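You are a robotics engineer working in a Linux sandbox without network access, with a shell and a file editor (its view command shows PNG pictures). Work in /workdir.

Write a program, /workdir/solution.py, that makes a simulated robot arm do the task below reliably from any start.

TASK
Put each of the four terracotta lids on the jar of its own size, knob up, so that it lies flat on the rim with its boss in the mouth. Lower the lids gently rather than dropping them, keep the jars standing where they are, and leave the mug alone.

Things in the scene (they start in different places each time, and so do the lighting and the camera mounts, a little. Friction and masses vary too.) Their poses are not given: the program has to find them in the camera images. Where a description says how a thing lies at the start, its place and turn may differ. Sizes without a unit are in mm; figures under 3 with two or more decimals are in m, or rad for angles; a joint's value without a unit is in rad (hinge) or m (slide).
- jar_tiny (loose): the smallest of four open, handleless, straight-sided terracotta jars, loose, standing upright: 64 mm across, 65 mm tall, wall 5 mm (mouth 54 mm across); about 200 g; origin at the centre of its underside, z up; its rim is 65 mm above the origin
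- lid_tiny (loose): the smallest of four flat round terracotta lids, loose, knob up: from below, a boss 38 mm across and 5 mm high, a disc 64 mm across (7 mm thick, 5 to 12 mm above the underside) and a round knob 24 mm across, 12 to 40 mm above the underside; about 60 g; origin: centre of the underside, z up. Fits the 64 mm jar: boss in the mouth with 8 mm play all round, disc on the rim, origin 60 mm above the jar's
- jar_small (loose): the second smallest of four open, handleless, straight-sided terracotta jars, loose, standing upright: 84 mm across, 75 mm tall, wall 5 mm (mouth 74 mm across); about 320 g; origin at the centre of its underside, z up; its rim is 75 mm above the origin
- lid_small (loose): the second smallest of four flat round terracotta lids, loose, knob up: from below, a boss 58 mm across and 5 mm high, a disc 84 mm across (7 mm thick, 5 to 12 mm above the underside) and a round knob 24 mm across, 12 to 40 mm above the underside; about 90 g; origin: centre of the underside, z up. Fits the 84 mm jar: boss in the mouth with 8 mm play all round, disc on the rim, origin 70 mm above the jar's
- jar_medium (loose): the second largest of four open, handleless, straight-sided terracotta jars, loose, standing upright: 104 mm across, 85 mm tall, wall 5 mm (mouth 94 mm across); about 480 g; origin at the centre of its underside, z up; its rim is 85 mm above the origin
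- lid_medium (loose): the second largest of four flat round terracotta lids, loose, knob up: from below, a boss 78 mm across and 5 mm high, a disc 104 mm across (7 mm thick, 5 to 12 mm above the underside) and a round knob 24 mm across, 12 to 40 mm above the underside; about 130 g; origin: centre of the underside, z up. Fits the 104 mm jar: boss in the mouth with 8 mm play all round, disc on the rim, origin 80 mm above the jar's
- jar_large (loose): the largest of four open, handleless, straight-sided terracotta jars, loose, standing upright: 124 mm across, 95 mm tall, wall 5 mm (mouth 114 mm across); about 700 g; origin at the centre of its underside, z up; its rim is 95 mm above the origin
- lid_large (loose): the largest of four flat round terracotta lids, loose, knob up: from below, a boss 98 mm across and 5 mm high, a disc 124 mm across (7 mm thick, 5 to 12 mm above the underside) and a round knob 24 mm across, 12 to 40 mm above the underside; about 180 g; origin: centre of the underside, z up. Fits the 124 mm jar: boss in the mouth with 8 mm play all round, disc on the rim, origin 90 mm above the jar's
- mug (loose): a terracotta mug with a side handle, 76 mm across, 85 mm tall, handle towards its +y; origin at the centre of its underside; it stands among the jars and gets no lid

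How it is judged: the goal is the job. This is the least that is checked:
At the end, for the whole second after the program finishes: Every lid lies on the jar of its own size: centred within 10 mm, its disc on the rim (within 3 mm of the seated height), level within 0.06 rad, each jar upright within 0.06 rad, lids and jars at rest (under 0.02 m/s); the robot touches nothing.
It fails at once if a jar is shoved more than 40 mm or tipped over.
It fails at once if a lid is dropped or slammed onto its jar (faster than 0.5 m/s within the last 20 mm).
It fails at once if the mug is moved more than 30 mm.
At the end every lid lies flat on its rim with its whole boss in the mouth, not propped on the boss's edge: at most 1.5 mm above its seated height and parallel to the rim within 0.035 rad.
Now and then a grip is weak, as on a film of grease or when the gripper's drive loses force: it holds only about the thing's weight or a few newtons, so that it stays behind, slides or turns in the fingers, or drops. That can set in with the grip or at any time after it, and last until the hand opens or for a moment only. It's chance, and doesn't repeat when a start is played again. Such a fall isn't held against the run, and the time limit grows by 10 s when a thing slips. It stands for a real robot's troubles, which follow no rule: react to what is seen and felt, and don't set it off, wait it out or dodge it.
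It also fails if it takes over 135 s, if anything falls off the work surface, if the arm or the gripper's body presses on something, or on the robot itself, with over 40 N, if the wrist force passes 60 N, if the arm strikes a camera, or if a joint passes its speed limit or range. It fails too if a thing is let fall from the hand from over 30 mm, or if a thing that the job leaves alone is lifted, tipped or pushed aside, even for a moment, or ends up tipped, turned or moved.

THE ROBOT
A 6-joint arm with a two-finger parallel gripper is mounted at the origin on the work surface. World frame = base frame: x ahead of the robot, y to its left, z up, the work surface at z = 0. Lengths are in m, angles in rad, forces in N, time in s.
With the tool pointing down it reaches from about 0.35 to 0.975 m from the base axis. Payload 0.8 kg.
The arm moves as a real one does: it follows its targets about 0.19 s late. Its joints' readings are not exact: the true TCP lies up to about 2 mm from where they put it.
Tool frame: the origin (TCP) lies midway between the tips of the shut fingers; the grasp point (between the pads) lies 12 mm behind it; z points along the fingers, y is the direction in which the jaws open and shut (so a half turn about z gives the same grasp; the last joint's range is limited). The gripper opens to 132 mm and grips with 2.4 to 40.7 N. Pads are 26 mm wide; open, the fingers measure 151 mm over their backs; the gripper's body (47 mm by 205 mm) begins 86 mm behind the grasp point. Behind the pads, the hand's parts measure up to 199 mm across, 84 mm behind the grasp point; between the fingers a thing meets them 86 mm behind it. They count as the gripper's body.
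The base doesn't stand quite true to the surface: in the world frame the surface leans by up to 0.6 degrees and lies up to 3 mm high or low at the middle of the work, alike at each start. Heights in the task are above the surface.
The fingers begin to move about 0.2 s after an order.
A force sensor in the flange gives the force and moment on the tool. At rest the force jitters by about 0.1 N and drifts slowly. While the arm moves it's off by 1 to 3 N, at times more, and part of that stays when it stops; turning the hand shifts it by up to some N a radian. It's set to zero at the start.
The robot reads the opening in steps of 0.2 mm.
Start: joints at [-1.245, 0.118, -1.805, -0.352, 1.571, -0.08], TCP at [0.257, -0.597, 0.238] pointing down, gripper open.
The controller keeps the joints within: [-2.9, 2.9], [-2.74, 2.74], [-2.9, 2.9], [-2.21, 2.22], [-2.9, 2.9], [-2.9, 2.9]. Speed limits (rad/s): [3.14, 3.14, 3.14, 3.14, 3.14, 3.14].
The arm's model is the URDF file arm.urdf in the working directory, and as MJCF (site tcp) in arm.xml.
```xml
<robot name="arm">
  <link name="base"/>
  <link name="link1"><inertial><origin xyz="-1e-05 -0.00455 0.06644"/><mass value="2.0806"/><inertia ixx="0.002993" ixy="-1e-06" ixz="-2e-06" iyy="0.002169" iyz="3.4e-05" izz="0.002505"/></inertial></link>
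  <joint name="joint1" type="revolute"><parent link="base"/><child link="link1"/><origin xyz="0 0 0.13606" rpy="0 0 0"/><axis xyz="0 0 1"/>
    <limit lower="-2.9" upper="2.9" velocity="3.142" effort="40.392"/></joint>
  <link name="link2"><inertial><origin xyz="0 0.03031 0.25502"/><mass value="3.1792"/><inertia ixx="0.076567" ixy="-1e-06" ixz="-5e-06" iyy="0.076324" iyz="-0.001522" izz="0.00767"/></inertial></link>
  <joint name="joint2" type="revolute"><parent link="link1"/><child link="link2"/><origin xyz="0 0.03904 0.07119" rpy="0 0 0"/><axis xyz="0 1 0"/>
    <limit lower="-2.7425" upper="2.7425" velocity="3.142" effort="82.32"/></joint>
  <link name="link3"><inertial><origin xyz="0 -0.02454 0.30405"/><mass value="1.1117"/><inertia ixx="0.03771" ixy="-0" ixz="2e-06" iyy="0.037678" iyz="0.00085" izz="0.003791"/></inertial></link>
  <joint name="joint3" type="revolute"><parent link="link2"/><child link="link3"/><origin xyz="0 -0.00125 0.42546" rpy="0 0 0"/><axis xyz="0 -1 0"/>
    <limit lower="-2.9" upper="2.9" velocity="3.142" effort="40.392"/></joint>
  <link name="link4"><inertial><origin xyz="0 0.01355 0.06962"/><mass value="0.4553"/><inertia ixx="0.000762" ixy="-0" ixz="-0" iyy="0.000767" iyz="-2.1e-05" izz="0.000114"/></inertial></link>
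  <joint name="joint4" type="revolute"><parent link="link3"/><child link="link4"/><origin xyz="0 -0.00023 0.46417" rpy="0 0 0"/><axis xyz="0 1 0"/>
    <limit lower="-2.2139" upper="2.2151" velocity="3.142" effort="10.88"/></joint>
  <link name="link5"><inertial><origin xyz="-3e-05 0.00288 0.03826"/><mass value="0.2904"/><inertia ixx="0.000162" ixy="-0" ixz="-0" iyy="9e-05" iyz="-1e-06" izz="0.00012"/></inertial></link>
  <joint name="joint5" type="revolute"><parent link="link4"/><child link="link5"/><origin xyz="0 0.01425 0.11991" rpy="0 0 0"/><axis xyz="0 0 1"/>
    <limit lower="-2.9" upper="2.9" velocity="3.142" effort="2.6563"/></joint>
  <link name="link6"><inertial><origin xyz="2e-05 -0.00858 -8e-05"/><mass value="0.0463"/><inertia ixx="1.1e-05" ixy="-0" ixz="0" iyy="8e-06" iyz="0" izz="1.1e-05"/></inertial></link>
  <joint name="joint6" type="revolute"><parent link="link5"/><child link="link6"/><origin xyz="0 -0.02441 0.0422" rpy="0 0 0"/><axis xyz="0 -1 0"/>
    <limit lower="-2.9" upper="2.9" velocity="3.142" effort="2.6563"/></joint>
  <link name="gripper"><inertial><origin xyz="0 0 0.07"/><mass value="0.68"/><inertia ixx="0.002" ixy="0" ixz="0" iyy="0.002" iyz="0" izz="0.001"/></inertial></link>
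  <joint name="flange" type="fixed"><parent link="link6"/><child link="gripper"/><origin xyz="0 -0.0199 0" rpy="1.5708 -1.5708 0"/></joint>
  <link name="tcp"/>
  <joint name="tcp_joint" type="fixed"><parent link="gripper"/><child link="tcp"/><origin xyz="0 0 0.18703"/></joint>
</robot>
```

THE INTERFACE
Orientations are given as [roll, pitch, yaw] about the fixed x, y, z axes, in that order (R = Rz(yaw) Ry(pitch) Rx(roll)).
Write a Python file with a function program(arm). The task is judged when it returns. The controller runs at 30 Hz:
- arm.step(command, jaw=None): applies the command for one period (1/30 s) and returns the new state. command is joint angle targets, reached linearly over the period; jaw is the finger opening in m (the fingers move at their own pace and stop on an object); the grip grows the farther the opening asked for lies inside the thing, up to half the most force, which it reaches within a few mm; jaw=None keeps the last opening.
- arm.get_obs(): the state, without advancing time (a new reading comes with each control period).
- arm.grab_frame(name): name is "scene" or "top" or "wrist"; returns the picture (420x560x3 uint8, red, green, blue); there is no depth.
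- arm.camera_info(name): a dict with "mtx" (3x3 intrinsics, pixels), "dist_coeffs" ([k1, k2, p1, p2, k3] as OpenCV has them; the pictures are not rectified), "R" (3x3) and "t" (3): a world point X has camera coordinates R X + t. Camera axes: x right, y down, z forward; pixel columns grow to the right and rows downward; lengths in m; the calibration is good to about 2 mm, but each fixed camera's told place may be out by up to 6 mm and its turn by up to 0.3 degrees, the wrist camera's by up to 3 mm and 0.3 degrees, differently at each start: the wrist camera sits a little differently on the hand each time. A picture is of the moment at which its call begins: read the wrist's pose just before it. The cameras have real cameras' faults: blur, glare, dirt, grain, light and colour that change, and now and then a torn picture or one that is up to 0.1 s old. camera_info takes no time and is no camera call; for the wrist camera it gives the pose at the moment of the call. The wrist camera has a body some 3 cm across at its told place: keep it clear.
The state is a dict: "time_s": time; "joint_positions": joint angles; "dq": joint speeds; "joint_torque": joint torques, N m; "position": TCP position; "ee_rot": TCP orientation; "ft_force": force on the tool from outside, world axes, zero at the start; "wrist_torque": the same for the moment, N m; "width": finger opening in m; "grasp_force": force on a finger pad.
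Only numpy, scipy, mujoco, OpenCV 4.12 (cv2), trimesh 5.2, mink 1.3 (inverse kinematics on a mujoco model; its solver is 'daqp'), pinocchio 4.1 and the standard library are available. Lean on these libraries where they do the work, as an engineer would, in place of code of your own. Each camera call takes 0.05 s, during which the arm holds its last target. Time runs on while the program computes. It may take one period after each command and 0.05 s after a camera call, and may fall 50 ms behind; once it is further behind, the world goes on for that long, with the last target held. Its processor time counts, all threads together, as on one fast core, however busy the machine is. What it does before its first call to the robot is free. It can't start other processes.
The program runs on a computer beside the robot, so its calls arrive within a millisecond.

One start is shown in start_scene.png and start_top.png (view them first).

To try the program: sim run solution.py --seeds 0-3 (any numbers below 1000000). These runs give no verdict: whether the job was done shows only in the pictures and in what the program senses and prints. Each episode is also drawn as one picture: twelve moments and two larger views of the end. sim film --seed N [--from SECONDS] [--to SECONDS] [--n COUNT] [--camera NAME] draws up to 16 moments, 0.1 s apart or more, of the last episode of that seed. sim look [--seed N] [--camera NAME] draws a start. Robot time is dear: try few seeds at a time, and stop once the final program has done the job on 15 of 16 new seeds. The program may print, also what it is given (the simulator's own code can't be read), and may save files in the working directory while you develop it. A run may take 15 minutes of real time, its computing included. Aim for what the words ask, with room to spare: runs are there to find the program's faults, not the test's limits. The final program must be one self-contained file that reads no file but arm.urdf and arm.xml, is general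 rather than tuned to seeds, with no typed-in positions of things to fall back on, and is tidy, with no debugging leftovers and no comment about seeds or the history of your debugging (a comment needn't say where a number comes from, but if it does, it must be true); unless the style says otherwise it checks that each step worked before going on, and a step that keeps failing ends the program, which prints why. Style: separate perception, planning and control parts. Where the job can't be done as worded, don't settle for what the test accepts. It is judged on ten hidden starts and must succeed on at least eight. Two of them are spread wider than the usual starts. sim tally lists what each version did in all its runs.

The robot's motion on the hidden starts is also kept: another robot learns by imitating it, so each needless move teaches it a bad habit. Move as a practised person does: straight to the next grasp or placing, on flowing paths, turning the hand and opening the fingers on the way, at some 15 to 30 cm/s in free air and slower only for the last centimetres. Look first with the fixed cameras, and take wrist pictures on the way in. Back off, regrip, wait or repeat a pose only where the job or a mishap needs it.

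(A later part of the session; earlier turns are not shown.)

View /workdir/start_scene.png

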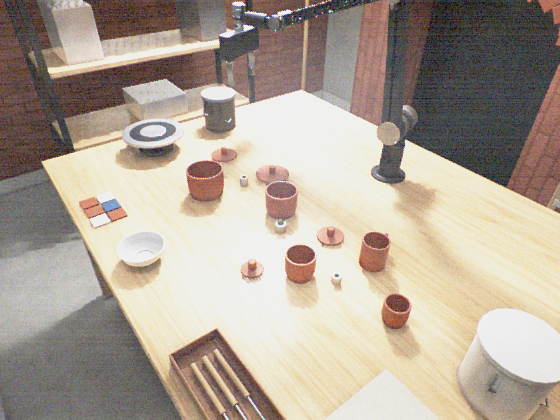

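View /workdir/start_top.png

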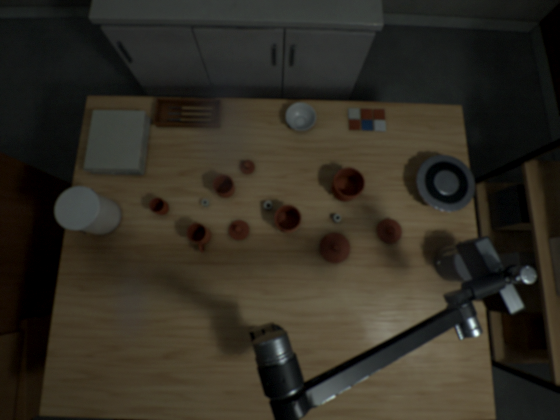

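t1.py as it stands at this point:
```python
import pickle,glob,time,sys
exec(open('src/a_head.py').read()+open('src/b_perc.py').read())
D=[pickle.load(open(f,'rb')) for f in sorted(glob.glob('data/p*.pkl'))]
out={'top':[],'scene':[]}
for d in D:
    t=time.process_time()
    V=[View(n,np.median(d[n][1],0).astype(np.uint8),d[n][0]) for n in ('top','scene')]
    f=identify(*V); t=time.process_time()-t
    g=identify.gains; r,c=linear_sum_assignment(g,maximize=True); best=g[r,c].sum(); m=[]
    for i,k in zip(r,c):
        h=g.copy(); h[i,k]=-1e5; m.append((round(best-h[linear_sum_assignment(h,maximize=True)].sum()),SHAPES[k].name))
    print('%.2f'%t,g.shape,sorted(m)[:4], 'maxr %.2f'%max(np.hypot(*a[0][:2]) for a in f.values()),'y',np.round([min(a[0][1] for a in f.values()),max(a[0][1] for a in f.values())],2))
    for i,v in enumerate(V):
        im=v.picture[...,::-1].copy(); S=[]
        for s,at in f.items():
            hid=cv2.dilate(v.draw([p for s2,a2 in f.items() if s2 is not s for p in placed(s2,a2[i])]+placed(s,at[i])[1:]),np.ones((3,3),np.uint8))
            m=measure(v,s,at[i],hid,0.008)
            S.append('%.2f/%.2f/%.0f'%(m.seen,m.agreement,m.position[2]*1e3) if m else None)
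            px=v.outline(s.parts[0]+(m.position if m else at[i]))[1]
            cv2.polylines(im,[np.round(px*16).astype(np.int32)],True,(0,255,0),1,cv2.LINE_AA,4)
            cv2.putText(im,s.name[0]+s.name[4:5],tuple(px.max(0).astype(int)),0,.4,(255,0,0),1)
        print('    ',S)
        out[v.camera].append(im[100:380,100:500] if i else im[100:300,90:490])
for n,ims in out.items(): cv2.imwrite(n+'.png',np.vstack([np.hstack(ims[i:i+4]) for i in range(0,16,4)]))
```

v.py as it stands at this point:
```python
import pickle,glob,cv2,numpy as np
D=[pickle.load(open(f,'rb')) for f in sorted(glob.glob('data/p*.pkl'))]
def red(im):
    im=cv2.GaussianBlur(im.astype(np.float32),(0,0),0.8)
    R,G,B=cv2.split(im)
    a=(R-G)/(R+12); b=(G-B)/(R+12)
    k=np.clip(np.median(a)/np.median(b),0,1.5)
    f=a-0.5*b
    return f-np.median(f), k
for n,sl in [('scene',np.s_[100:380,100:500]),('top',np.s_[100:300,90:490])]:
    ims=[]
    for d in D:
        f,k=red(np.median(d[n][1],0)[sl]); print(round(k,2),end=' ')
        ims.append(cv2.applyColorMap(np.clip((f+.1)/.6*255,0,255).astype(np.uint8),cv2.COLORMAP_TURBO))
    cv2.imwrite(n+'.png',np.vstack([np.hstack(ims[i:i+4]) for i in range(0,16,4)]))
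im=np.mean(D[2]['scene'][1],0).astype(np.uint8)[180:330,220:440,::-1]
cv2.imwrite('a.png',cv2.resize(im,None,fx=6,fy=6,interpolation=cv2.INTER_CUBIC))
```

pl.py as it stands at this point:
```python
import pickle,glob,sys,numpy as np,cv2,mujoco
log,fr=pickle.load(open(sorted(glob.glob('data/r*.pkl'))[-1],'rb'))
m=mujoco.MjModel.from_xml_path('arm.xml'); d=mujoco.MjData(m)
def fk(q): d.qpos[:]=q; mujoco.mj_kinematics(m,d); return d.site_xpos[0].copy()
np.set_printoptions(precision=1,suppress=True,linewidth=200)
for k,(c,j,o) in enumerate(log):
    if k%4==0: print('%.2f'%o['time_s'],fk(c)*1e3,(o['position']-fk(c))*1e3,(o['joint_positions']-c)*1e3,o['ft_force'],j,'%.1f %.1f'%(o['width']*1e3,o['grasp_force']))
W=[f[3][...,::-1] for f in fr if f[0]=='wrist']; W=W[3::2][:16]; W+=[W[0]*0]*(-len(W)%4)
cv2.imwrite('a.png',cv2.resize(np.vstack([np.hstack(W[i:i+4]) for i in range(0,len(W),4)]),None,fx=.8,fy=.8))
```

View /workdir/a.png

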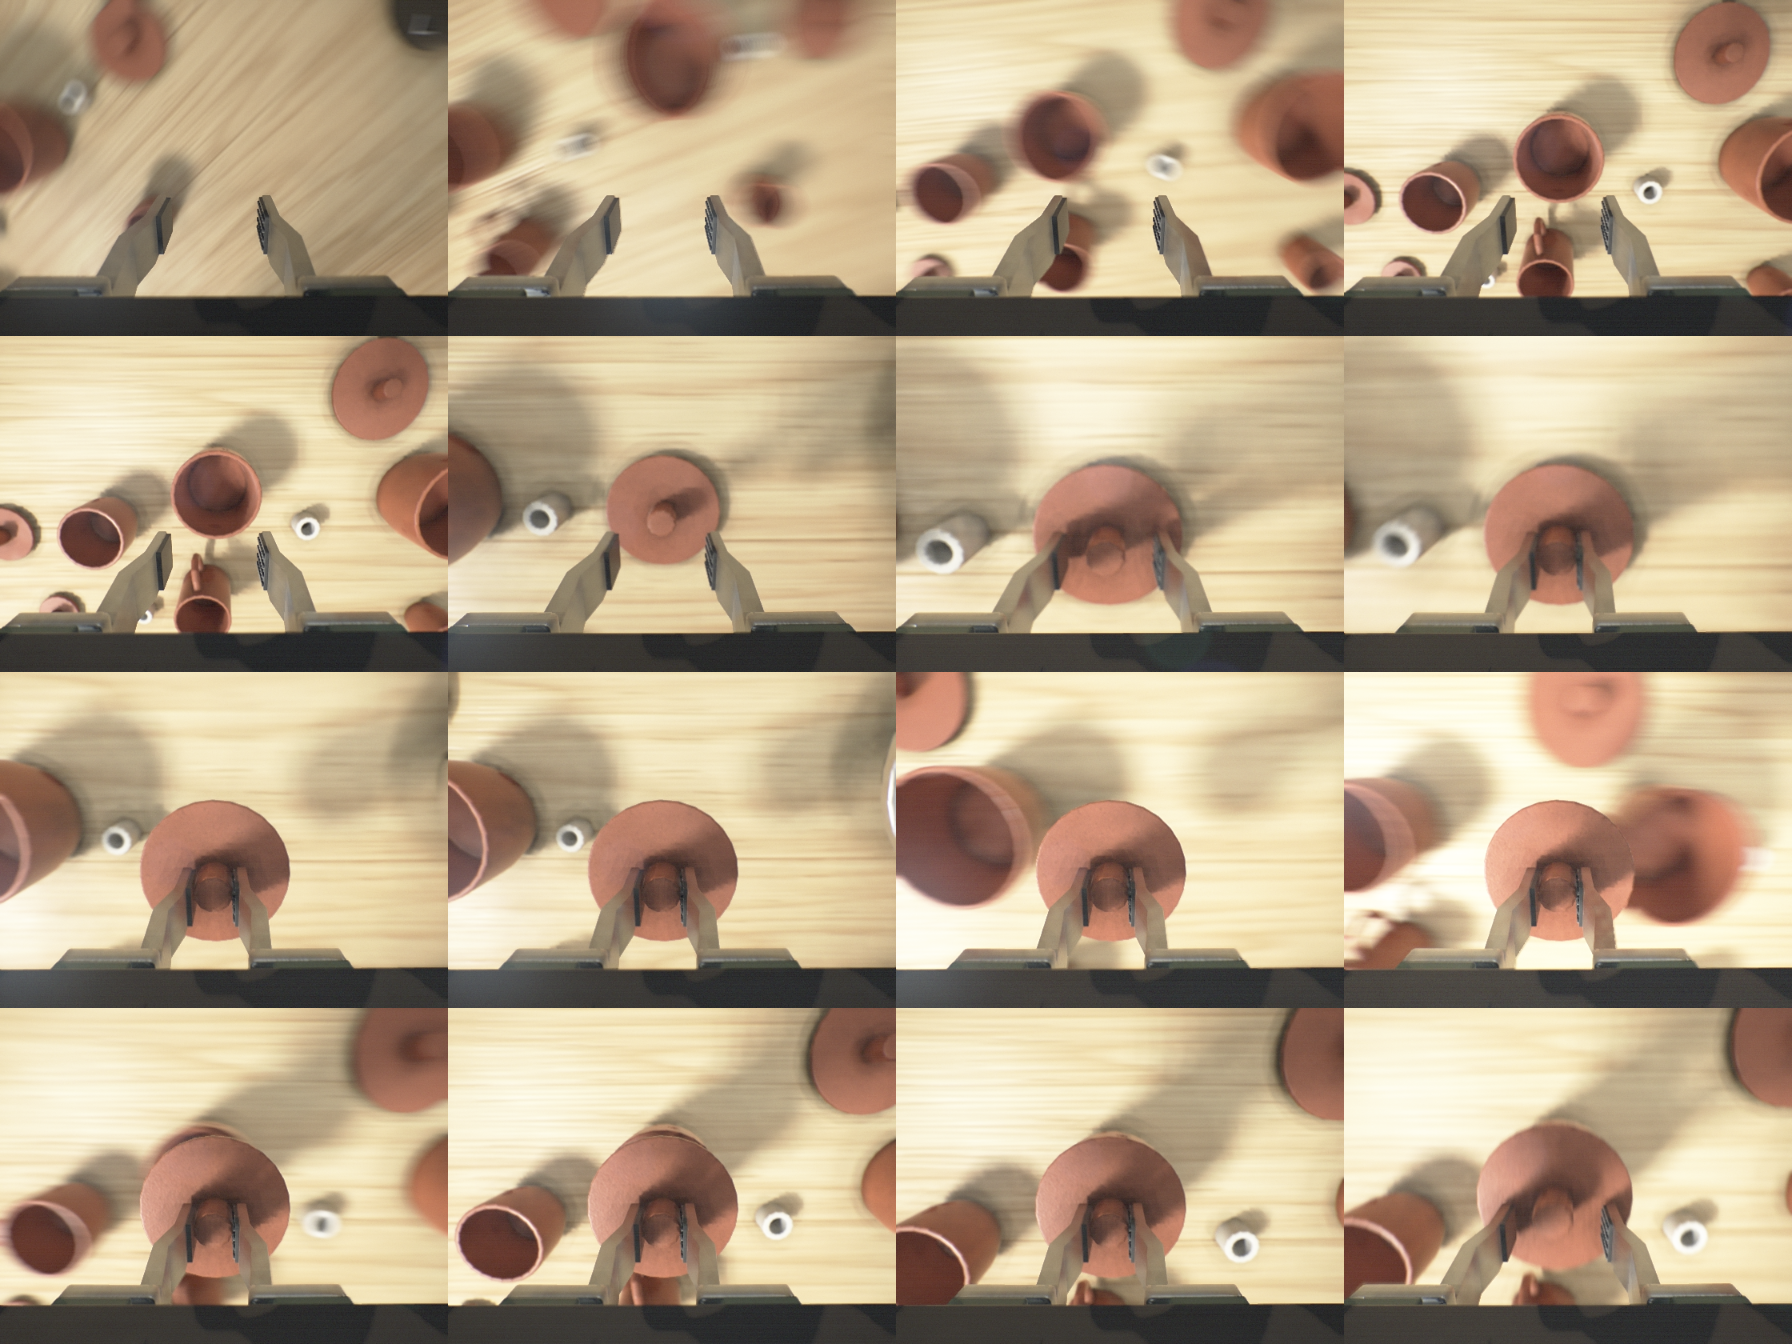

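```bash
cd /workdir; cat > t2.py <<'E'
import pickle,glob
exec(open('src/a_head.py').read()+open('src/b_perc.py').read())
from scipy.optimize import least_squares
np.set_printoptions(precision=1,suppress=True,linewidth=200)
D=[pickle.load(open(f,'rb')) for f in sorted(glob.glob('data/p*.pkl'))]
d=D[0]; T,S=[View(n,d[n][1][0],d[n][0]) for n in ('top','scene')]
def tri(a,b):
    r=least_squares(lambda X:np.r_[T.project(X)-a,S.project(X)-b],[.5,.5,.1]); return r.x*1e3
X=tri((73,(1280-840)/2),(520,342)); print('bucket top',X,(T.on_plane((95,220),X[2]/1e3)*1e3-X))
X=tri((449,(1197-840)/2),(158,127)); print('wheel',X); print('canister',S.on_plane((223,118),0)*1e3, 'bowl',tri((278,122),(160,256)),'tiles',T.on_plane((364,125),0))
# jar profile
data=[]
for d in D:
    V=[View(n,np.mean(d[n][1],0).astype(np.uint8),d[n][0]) for n in ('top','scene')]; f=identify(*V); v=V[1]
    for s in JARS:
        hid=cv2.dilate(v.draw([p for s2,a2 in f.items() if s2 is not s for p in placed(s2,a2[1])]),None)
        m=measure(v,s,f[s][1],hid,0.008)
        if m and m.seen>.9:
            rim,px,n=v.outline(s.parts[0]+m.position); fall,cl=edge_strength(v,px,n,4,hid); w=fall**4
            data.append((v,s,m.position,px+n*((w@np.arange(-4,5))/(w.sum(1)+1e-9))[:,None],n,cl.all(1)))
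print(len(data))
def res(p):
    FOOT[:]=p[:4]; out=[]
    for v,s,pos,e,n,ok in data:
        P=jar_shape('',s.radius,s.height).parts[0]+pos; r=((e*n).sum(1)-(v.project(P)@n.T).max(0))[ok]-p[4]
        J=np.c_[n,((e-e.mean(0))*n).sum(1)][ok]; out.append(r-J@np.linalg.lstsq(J,r,rcond=None)[0])
    return np.concatenate(out)
p0=np.r_[FOOT,0]; r=least_squares(res,p0,loss='soft_l1',f_scale=.3,diff_step=1e-3); print(r.x*100,res(p0).std(),res(r.x).std())
FOOT[:]=p0[:4]
log,fr=pickle.load(open(sorted(glob.glob('data/r*.pkl'))[-1],'rb'))
V=[View(n,f,i) for n,o,i,f in fr[:2]]; F={s:(a[0]+a[1])/2 for s,a in identify(*V).items()}
ts=np.array([o['time_s'] for _,_,o in log]); ps=np.array([o['position'] for _,_,o in log]); vs=np.gradient(ps,ts,axis=0)
for n,o,i,f in fr[2:24]:
    v=View(n,f,i); R=Rotation.from_euler('xyz',o['ee_rot']).as_matrix(); hp=[p@R.T+o['position'] for p in hand_parts(o['width'])]
    vel=np.array([np.interp(o['time_s'],ts,c) for c in vs.T]); print('%.2f'%o['time_s'],vel*1e3, R.T@(v.centre-o['position'])*1e3)
    for s in SHAPES:
        if v.sees(F[s]+s.middle):
            m=measure(v,s,F[s],cv2.dilate(v.draw(hp+[p for s2 in F if s2 is not s for p in placed(s2,F[s2])]),None,iterations=3),0.03)
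            if m: print('     ',s.name,(m.position-F[s])*1e3,'%.2f %.2f'%(m.seen,m.agreement),np.sqrt(m.covariance.diagonal())*1e3)
    if 9.9<o['time_s']<10.5 or 4.4<o['time_s']<4.55:
        im=v.picture[...,::-1].copy(); im[v.draw(hp)>0,1]=200
        for s in SHAPES: cv2.polylines(im,[v.outline(s.parts[0]+F[s])[1].astype(np.int32)],True,(255,0,0))
        cv2.imwrite('b.png' if o['time_s']>9 else 'a.png',cv2.resize(im,None,fx=2,fy=2))
E
OMP_NUM_THREADS=1 python3 t2.py
```

View /workdir/a.png

```text
bucket top [466.2 702.3 163.4] [  6.3 -88.8   0. ]
wheel [ 614.9 -676.7   85.1]
canister [ 280.  -750.3    0. ] bowl [890.5 -25.5  53.1] tiles [ 0.9 -0.4  0. ]
42
[  86.7   96.1   18.3   35.7 -121.7] 0.39564434337549204 0.2788254276046147
0.81 [ -5.5  81.7 -43.4] [  73.8    8.9 -165.9]
1.19 [ 98.8 191.9  -4.4] [  73.8    8.9 -165.9]
      lid_medium [ 4.9  5.6 -5.9] 0.30 0.61 [ 7.1  7.2 14.3]
1.57 [101.3 241.9  -0.2] [  73.8    8.9 -165.9]
      lid_medium [ 5.8 10.  -7.6] 0.21 0.21 [2.6 2.6 5.1]
1.96 [122.3 293.6  -5.5] [  73.8    8.9 -165.9]
      jar_large [  8.6  22.6 -44.2] 0.12 0.28 [ 7.6 18.6 31.1]
      lid_medium [ 3.4  6.1 -6.8] 0.20 0.25 [1.7 1.9 4.9]
2.34 [213.7 405.7  -8. ] [  73.8    8.9 -165.9]
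      jar_large [ -7.2 -15.5  -2.7] 0.19 0.21 [2.2 3.2 5.8]
2.73 [134.9 398.8 -59.4] [  73.8    8.9 -165.9]
      jar_tiny [12.2 22.2  9.8] 0.19 0.31 [18.6  7.3 33.1]
      jar_medium [ 0.3 26.6 -1.6] 0.12 0.30 [ 0.9 30.7 39.2]
      jar_large [ -8.5 -16.7  13.3] 0.21 0.29 [1.  1.4 8.3]
      mug [-6.  -7.5 -2.7] 0.18 0.55 [ 8.5 29.9 39.4]
3.11 [130.7 323.1  -2.2] [  73.8    8.9 -165.9]
      jar_tiny [ 11.9  27.4 -12.3] 0.90 0.96 [3.4 2.4 5.5]
      jar_medium [ 5.9 40.8 -3.1] 0.50 0.57 [0.4 2.2 4.4]
      jar_large [10.8 28.6 -8.4] 0.53 0.54 [0.3 0.9 2.3]
3.49 [ 86.7 214.2  -3.2] [  73.8    8.9 -165.9]
      jar_tiny [-30.7 -31.1 -37. ] 0.27 0.73 [17.3 19.5 27.6]
      jar_small [ -8.8   4.6 -14.6] 0.50 0.50 [1.7 4.1 5.2]
      jar_medium [-2.1 -5.8 -1.9] 0.28 0.28 [0.8 1.7 4.3]
      jar_large [ -5.3  -7.5 -24.3] 0.23 0.34 [1.3 2.8 4.1]
3.88 [42.2 27.8 -1.6] [  73.8    8.9 -165.9]
      jar_small [-5.5  3.7 -4. ] 0.68 0.92 [1.5 2.2 3.9]
      jar_medium [-0.3  2.2 -0.2] 0.90 0.90 [0.7 0.3 2.9]
      jar_large [ -4.3  -6.9 -16. ] 0.42 0.88 [1.5 3.5 6. ]
      lid_large [-1.8  0.7 -0. ] 0.76 1.00 [0.6 1.7 3.3]
      mug [ -8.3   2.1 -10.1] 0.38 0.85 [4.8 1.  8.7]
4.26 [ 2.5 10.5  0.9] [  73.8    8.9 -165.9]
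      jar_small [-6.2  4.6 -7.1] 0.64 0.94 [1.6 2.2 4.1]
      jar_medium [-0.2  2.   0.4] 0.84 0.84 [0.8 0.3 2.9]
      jar_large [ -3.5  -5.2 -12.4] 0.44 0.95 [1.2 3.2 5.2]
      lid_large [-2.1  0.8 -0.2] 0.82 0.99 [0.5 1.7 3.2]
      mug [-7.8  1.4 -9.3] 0.38 0.87 [5.  0.8 8.8]
4.47 [ 0.3 -1.8 -0.2] [  73.8    8.9 -165.9]
      jar_small [-6.3  4.7 -7.3] 0.62 0.90 [1.6 2.3 4.2]
      jar_medium [-0.1  2.   0.5] 0.84 0.84 [0.8 0.3 2.9]
      jar_large [ -3.7  -5.7 -13.5] 0.43 0.97 [1.4 3.4 5.6]
      lid_small [-3.2 -3.2  4.2] 0.44 1.00 [4.  7.4 9.5]
      lid_large [-2.2  0.9  0.4] 0.81 0.97 [0.5 1.7 3.2]
      mug [ -8.8   1.9 -11.3] 0.38 0.87 [5.1 0.9 9.1]
4.53 [ 0.3 -1.4 -0. ] [  73.8    8.9 -165.9]
      jar_small [-6.3  4.4 -7. ] 0.61 0.89 [1.6 2.3 4.2]
      jar_medium [-0.1  2.   0.5] 0.83 0.83 [0.8 0.3 2.9]
      jar_large [ -3.7  -5.4 -13.2] 0.43 0.97 [1.3 3.3 5.5]
      lid_small [-3.3 -3.1  4.1] 0.44 1.00 [4.  7.4 9.5]
      lid_large [-2.2  0.9  0.4] 0.82 0.99 [0.5 1.7 3.2]
      mug [ -8.8   1.9 -11.2] 0.38 0.87 [5.1 0.9 9. ]
7.08 [ 1.3 -0.1  0. ] [  73.8    8.9 -165.9]
      jar_large [-4.4  0.2 -2.6] 0.51 0.75 [0.5 1.7 2.8]
      lid_medium [ 0.7  0.5 -1.6] 1.00 1.00 [0.8 0.3 4.3]
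8.62 [-2.2 -0.2 -2.9] [  73.8    8.9 -165.9]
      lid_medium [ 1.   0.6 -1. ] 0.82 1.00 [0.5 0.2 1.8]
8.68 [-2.  -0.1 -2.7] [  73.8    8.9 -165.9]
      lid_medium [ 1.   0.7 -0.9] 0.81 0.99 [0.5 0.2 1.8]
10.22 [-0.1 -0.  -0.7] [  73.8    8.9 -165.9]
      lid_medium [ 1.1  0.7 -0.2] 0.49 0.96 [0.4 0.2 1.5]
11.28 [ 0.3 -0.4  0.3] [  73.8    8.9 -165.9]
      lid_medium [ 1.4 -0.1 -0.9] 0.57 0.98 [0.4 0.2 1.3]
11.66 [-19.8  15.7  66. ] [  73.8    8.9 -165.9]
      lid_medium [-2.7  3.2  1. ] 0.58 1.00 [0.4 0.2 1.3]
12.04 [  9.4  -7.6 182.1] [  73.8    8.9 -165.9]
      lid_medium [-0.9  1.5 54.5] 0.58 1.00 [0.4 0.2 1.3]
12.43 [ 14.3  -7.  112.1] [  73.8    8.9 -165.9]
      lid_medium [  1.5   0.6 107.9] 0.58 1.00 [0.4 0.2 1.2]
12.81 [5.8 2.3 6.4] [  73.8    8.9 -165.9]
      jar_large [-4.6  3.  -9.4] 0.34 0.79 [0.7 1.9 3.4]
      lid_medium [  2.4   2.4 118.9] 0.26 0.37 [0.9 0.5 8.2]
13.03 [ -8.7 -13.    2. ] [  73.8    8.9 -165.9]
      jar_large [ -4.5   3.3 -10.2] 0.32 0.74 [0.7 1.9 3.4]
      lid_medium [  1.7   1.  116.8] 0.21 0.31 [ 1.7  0.7 15. ]
```

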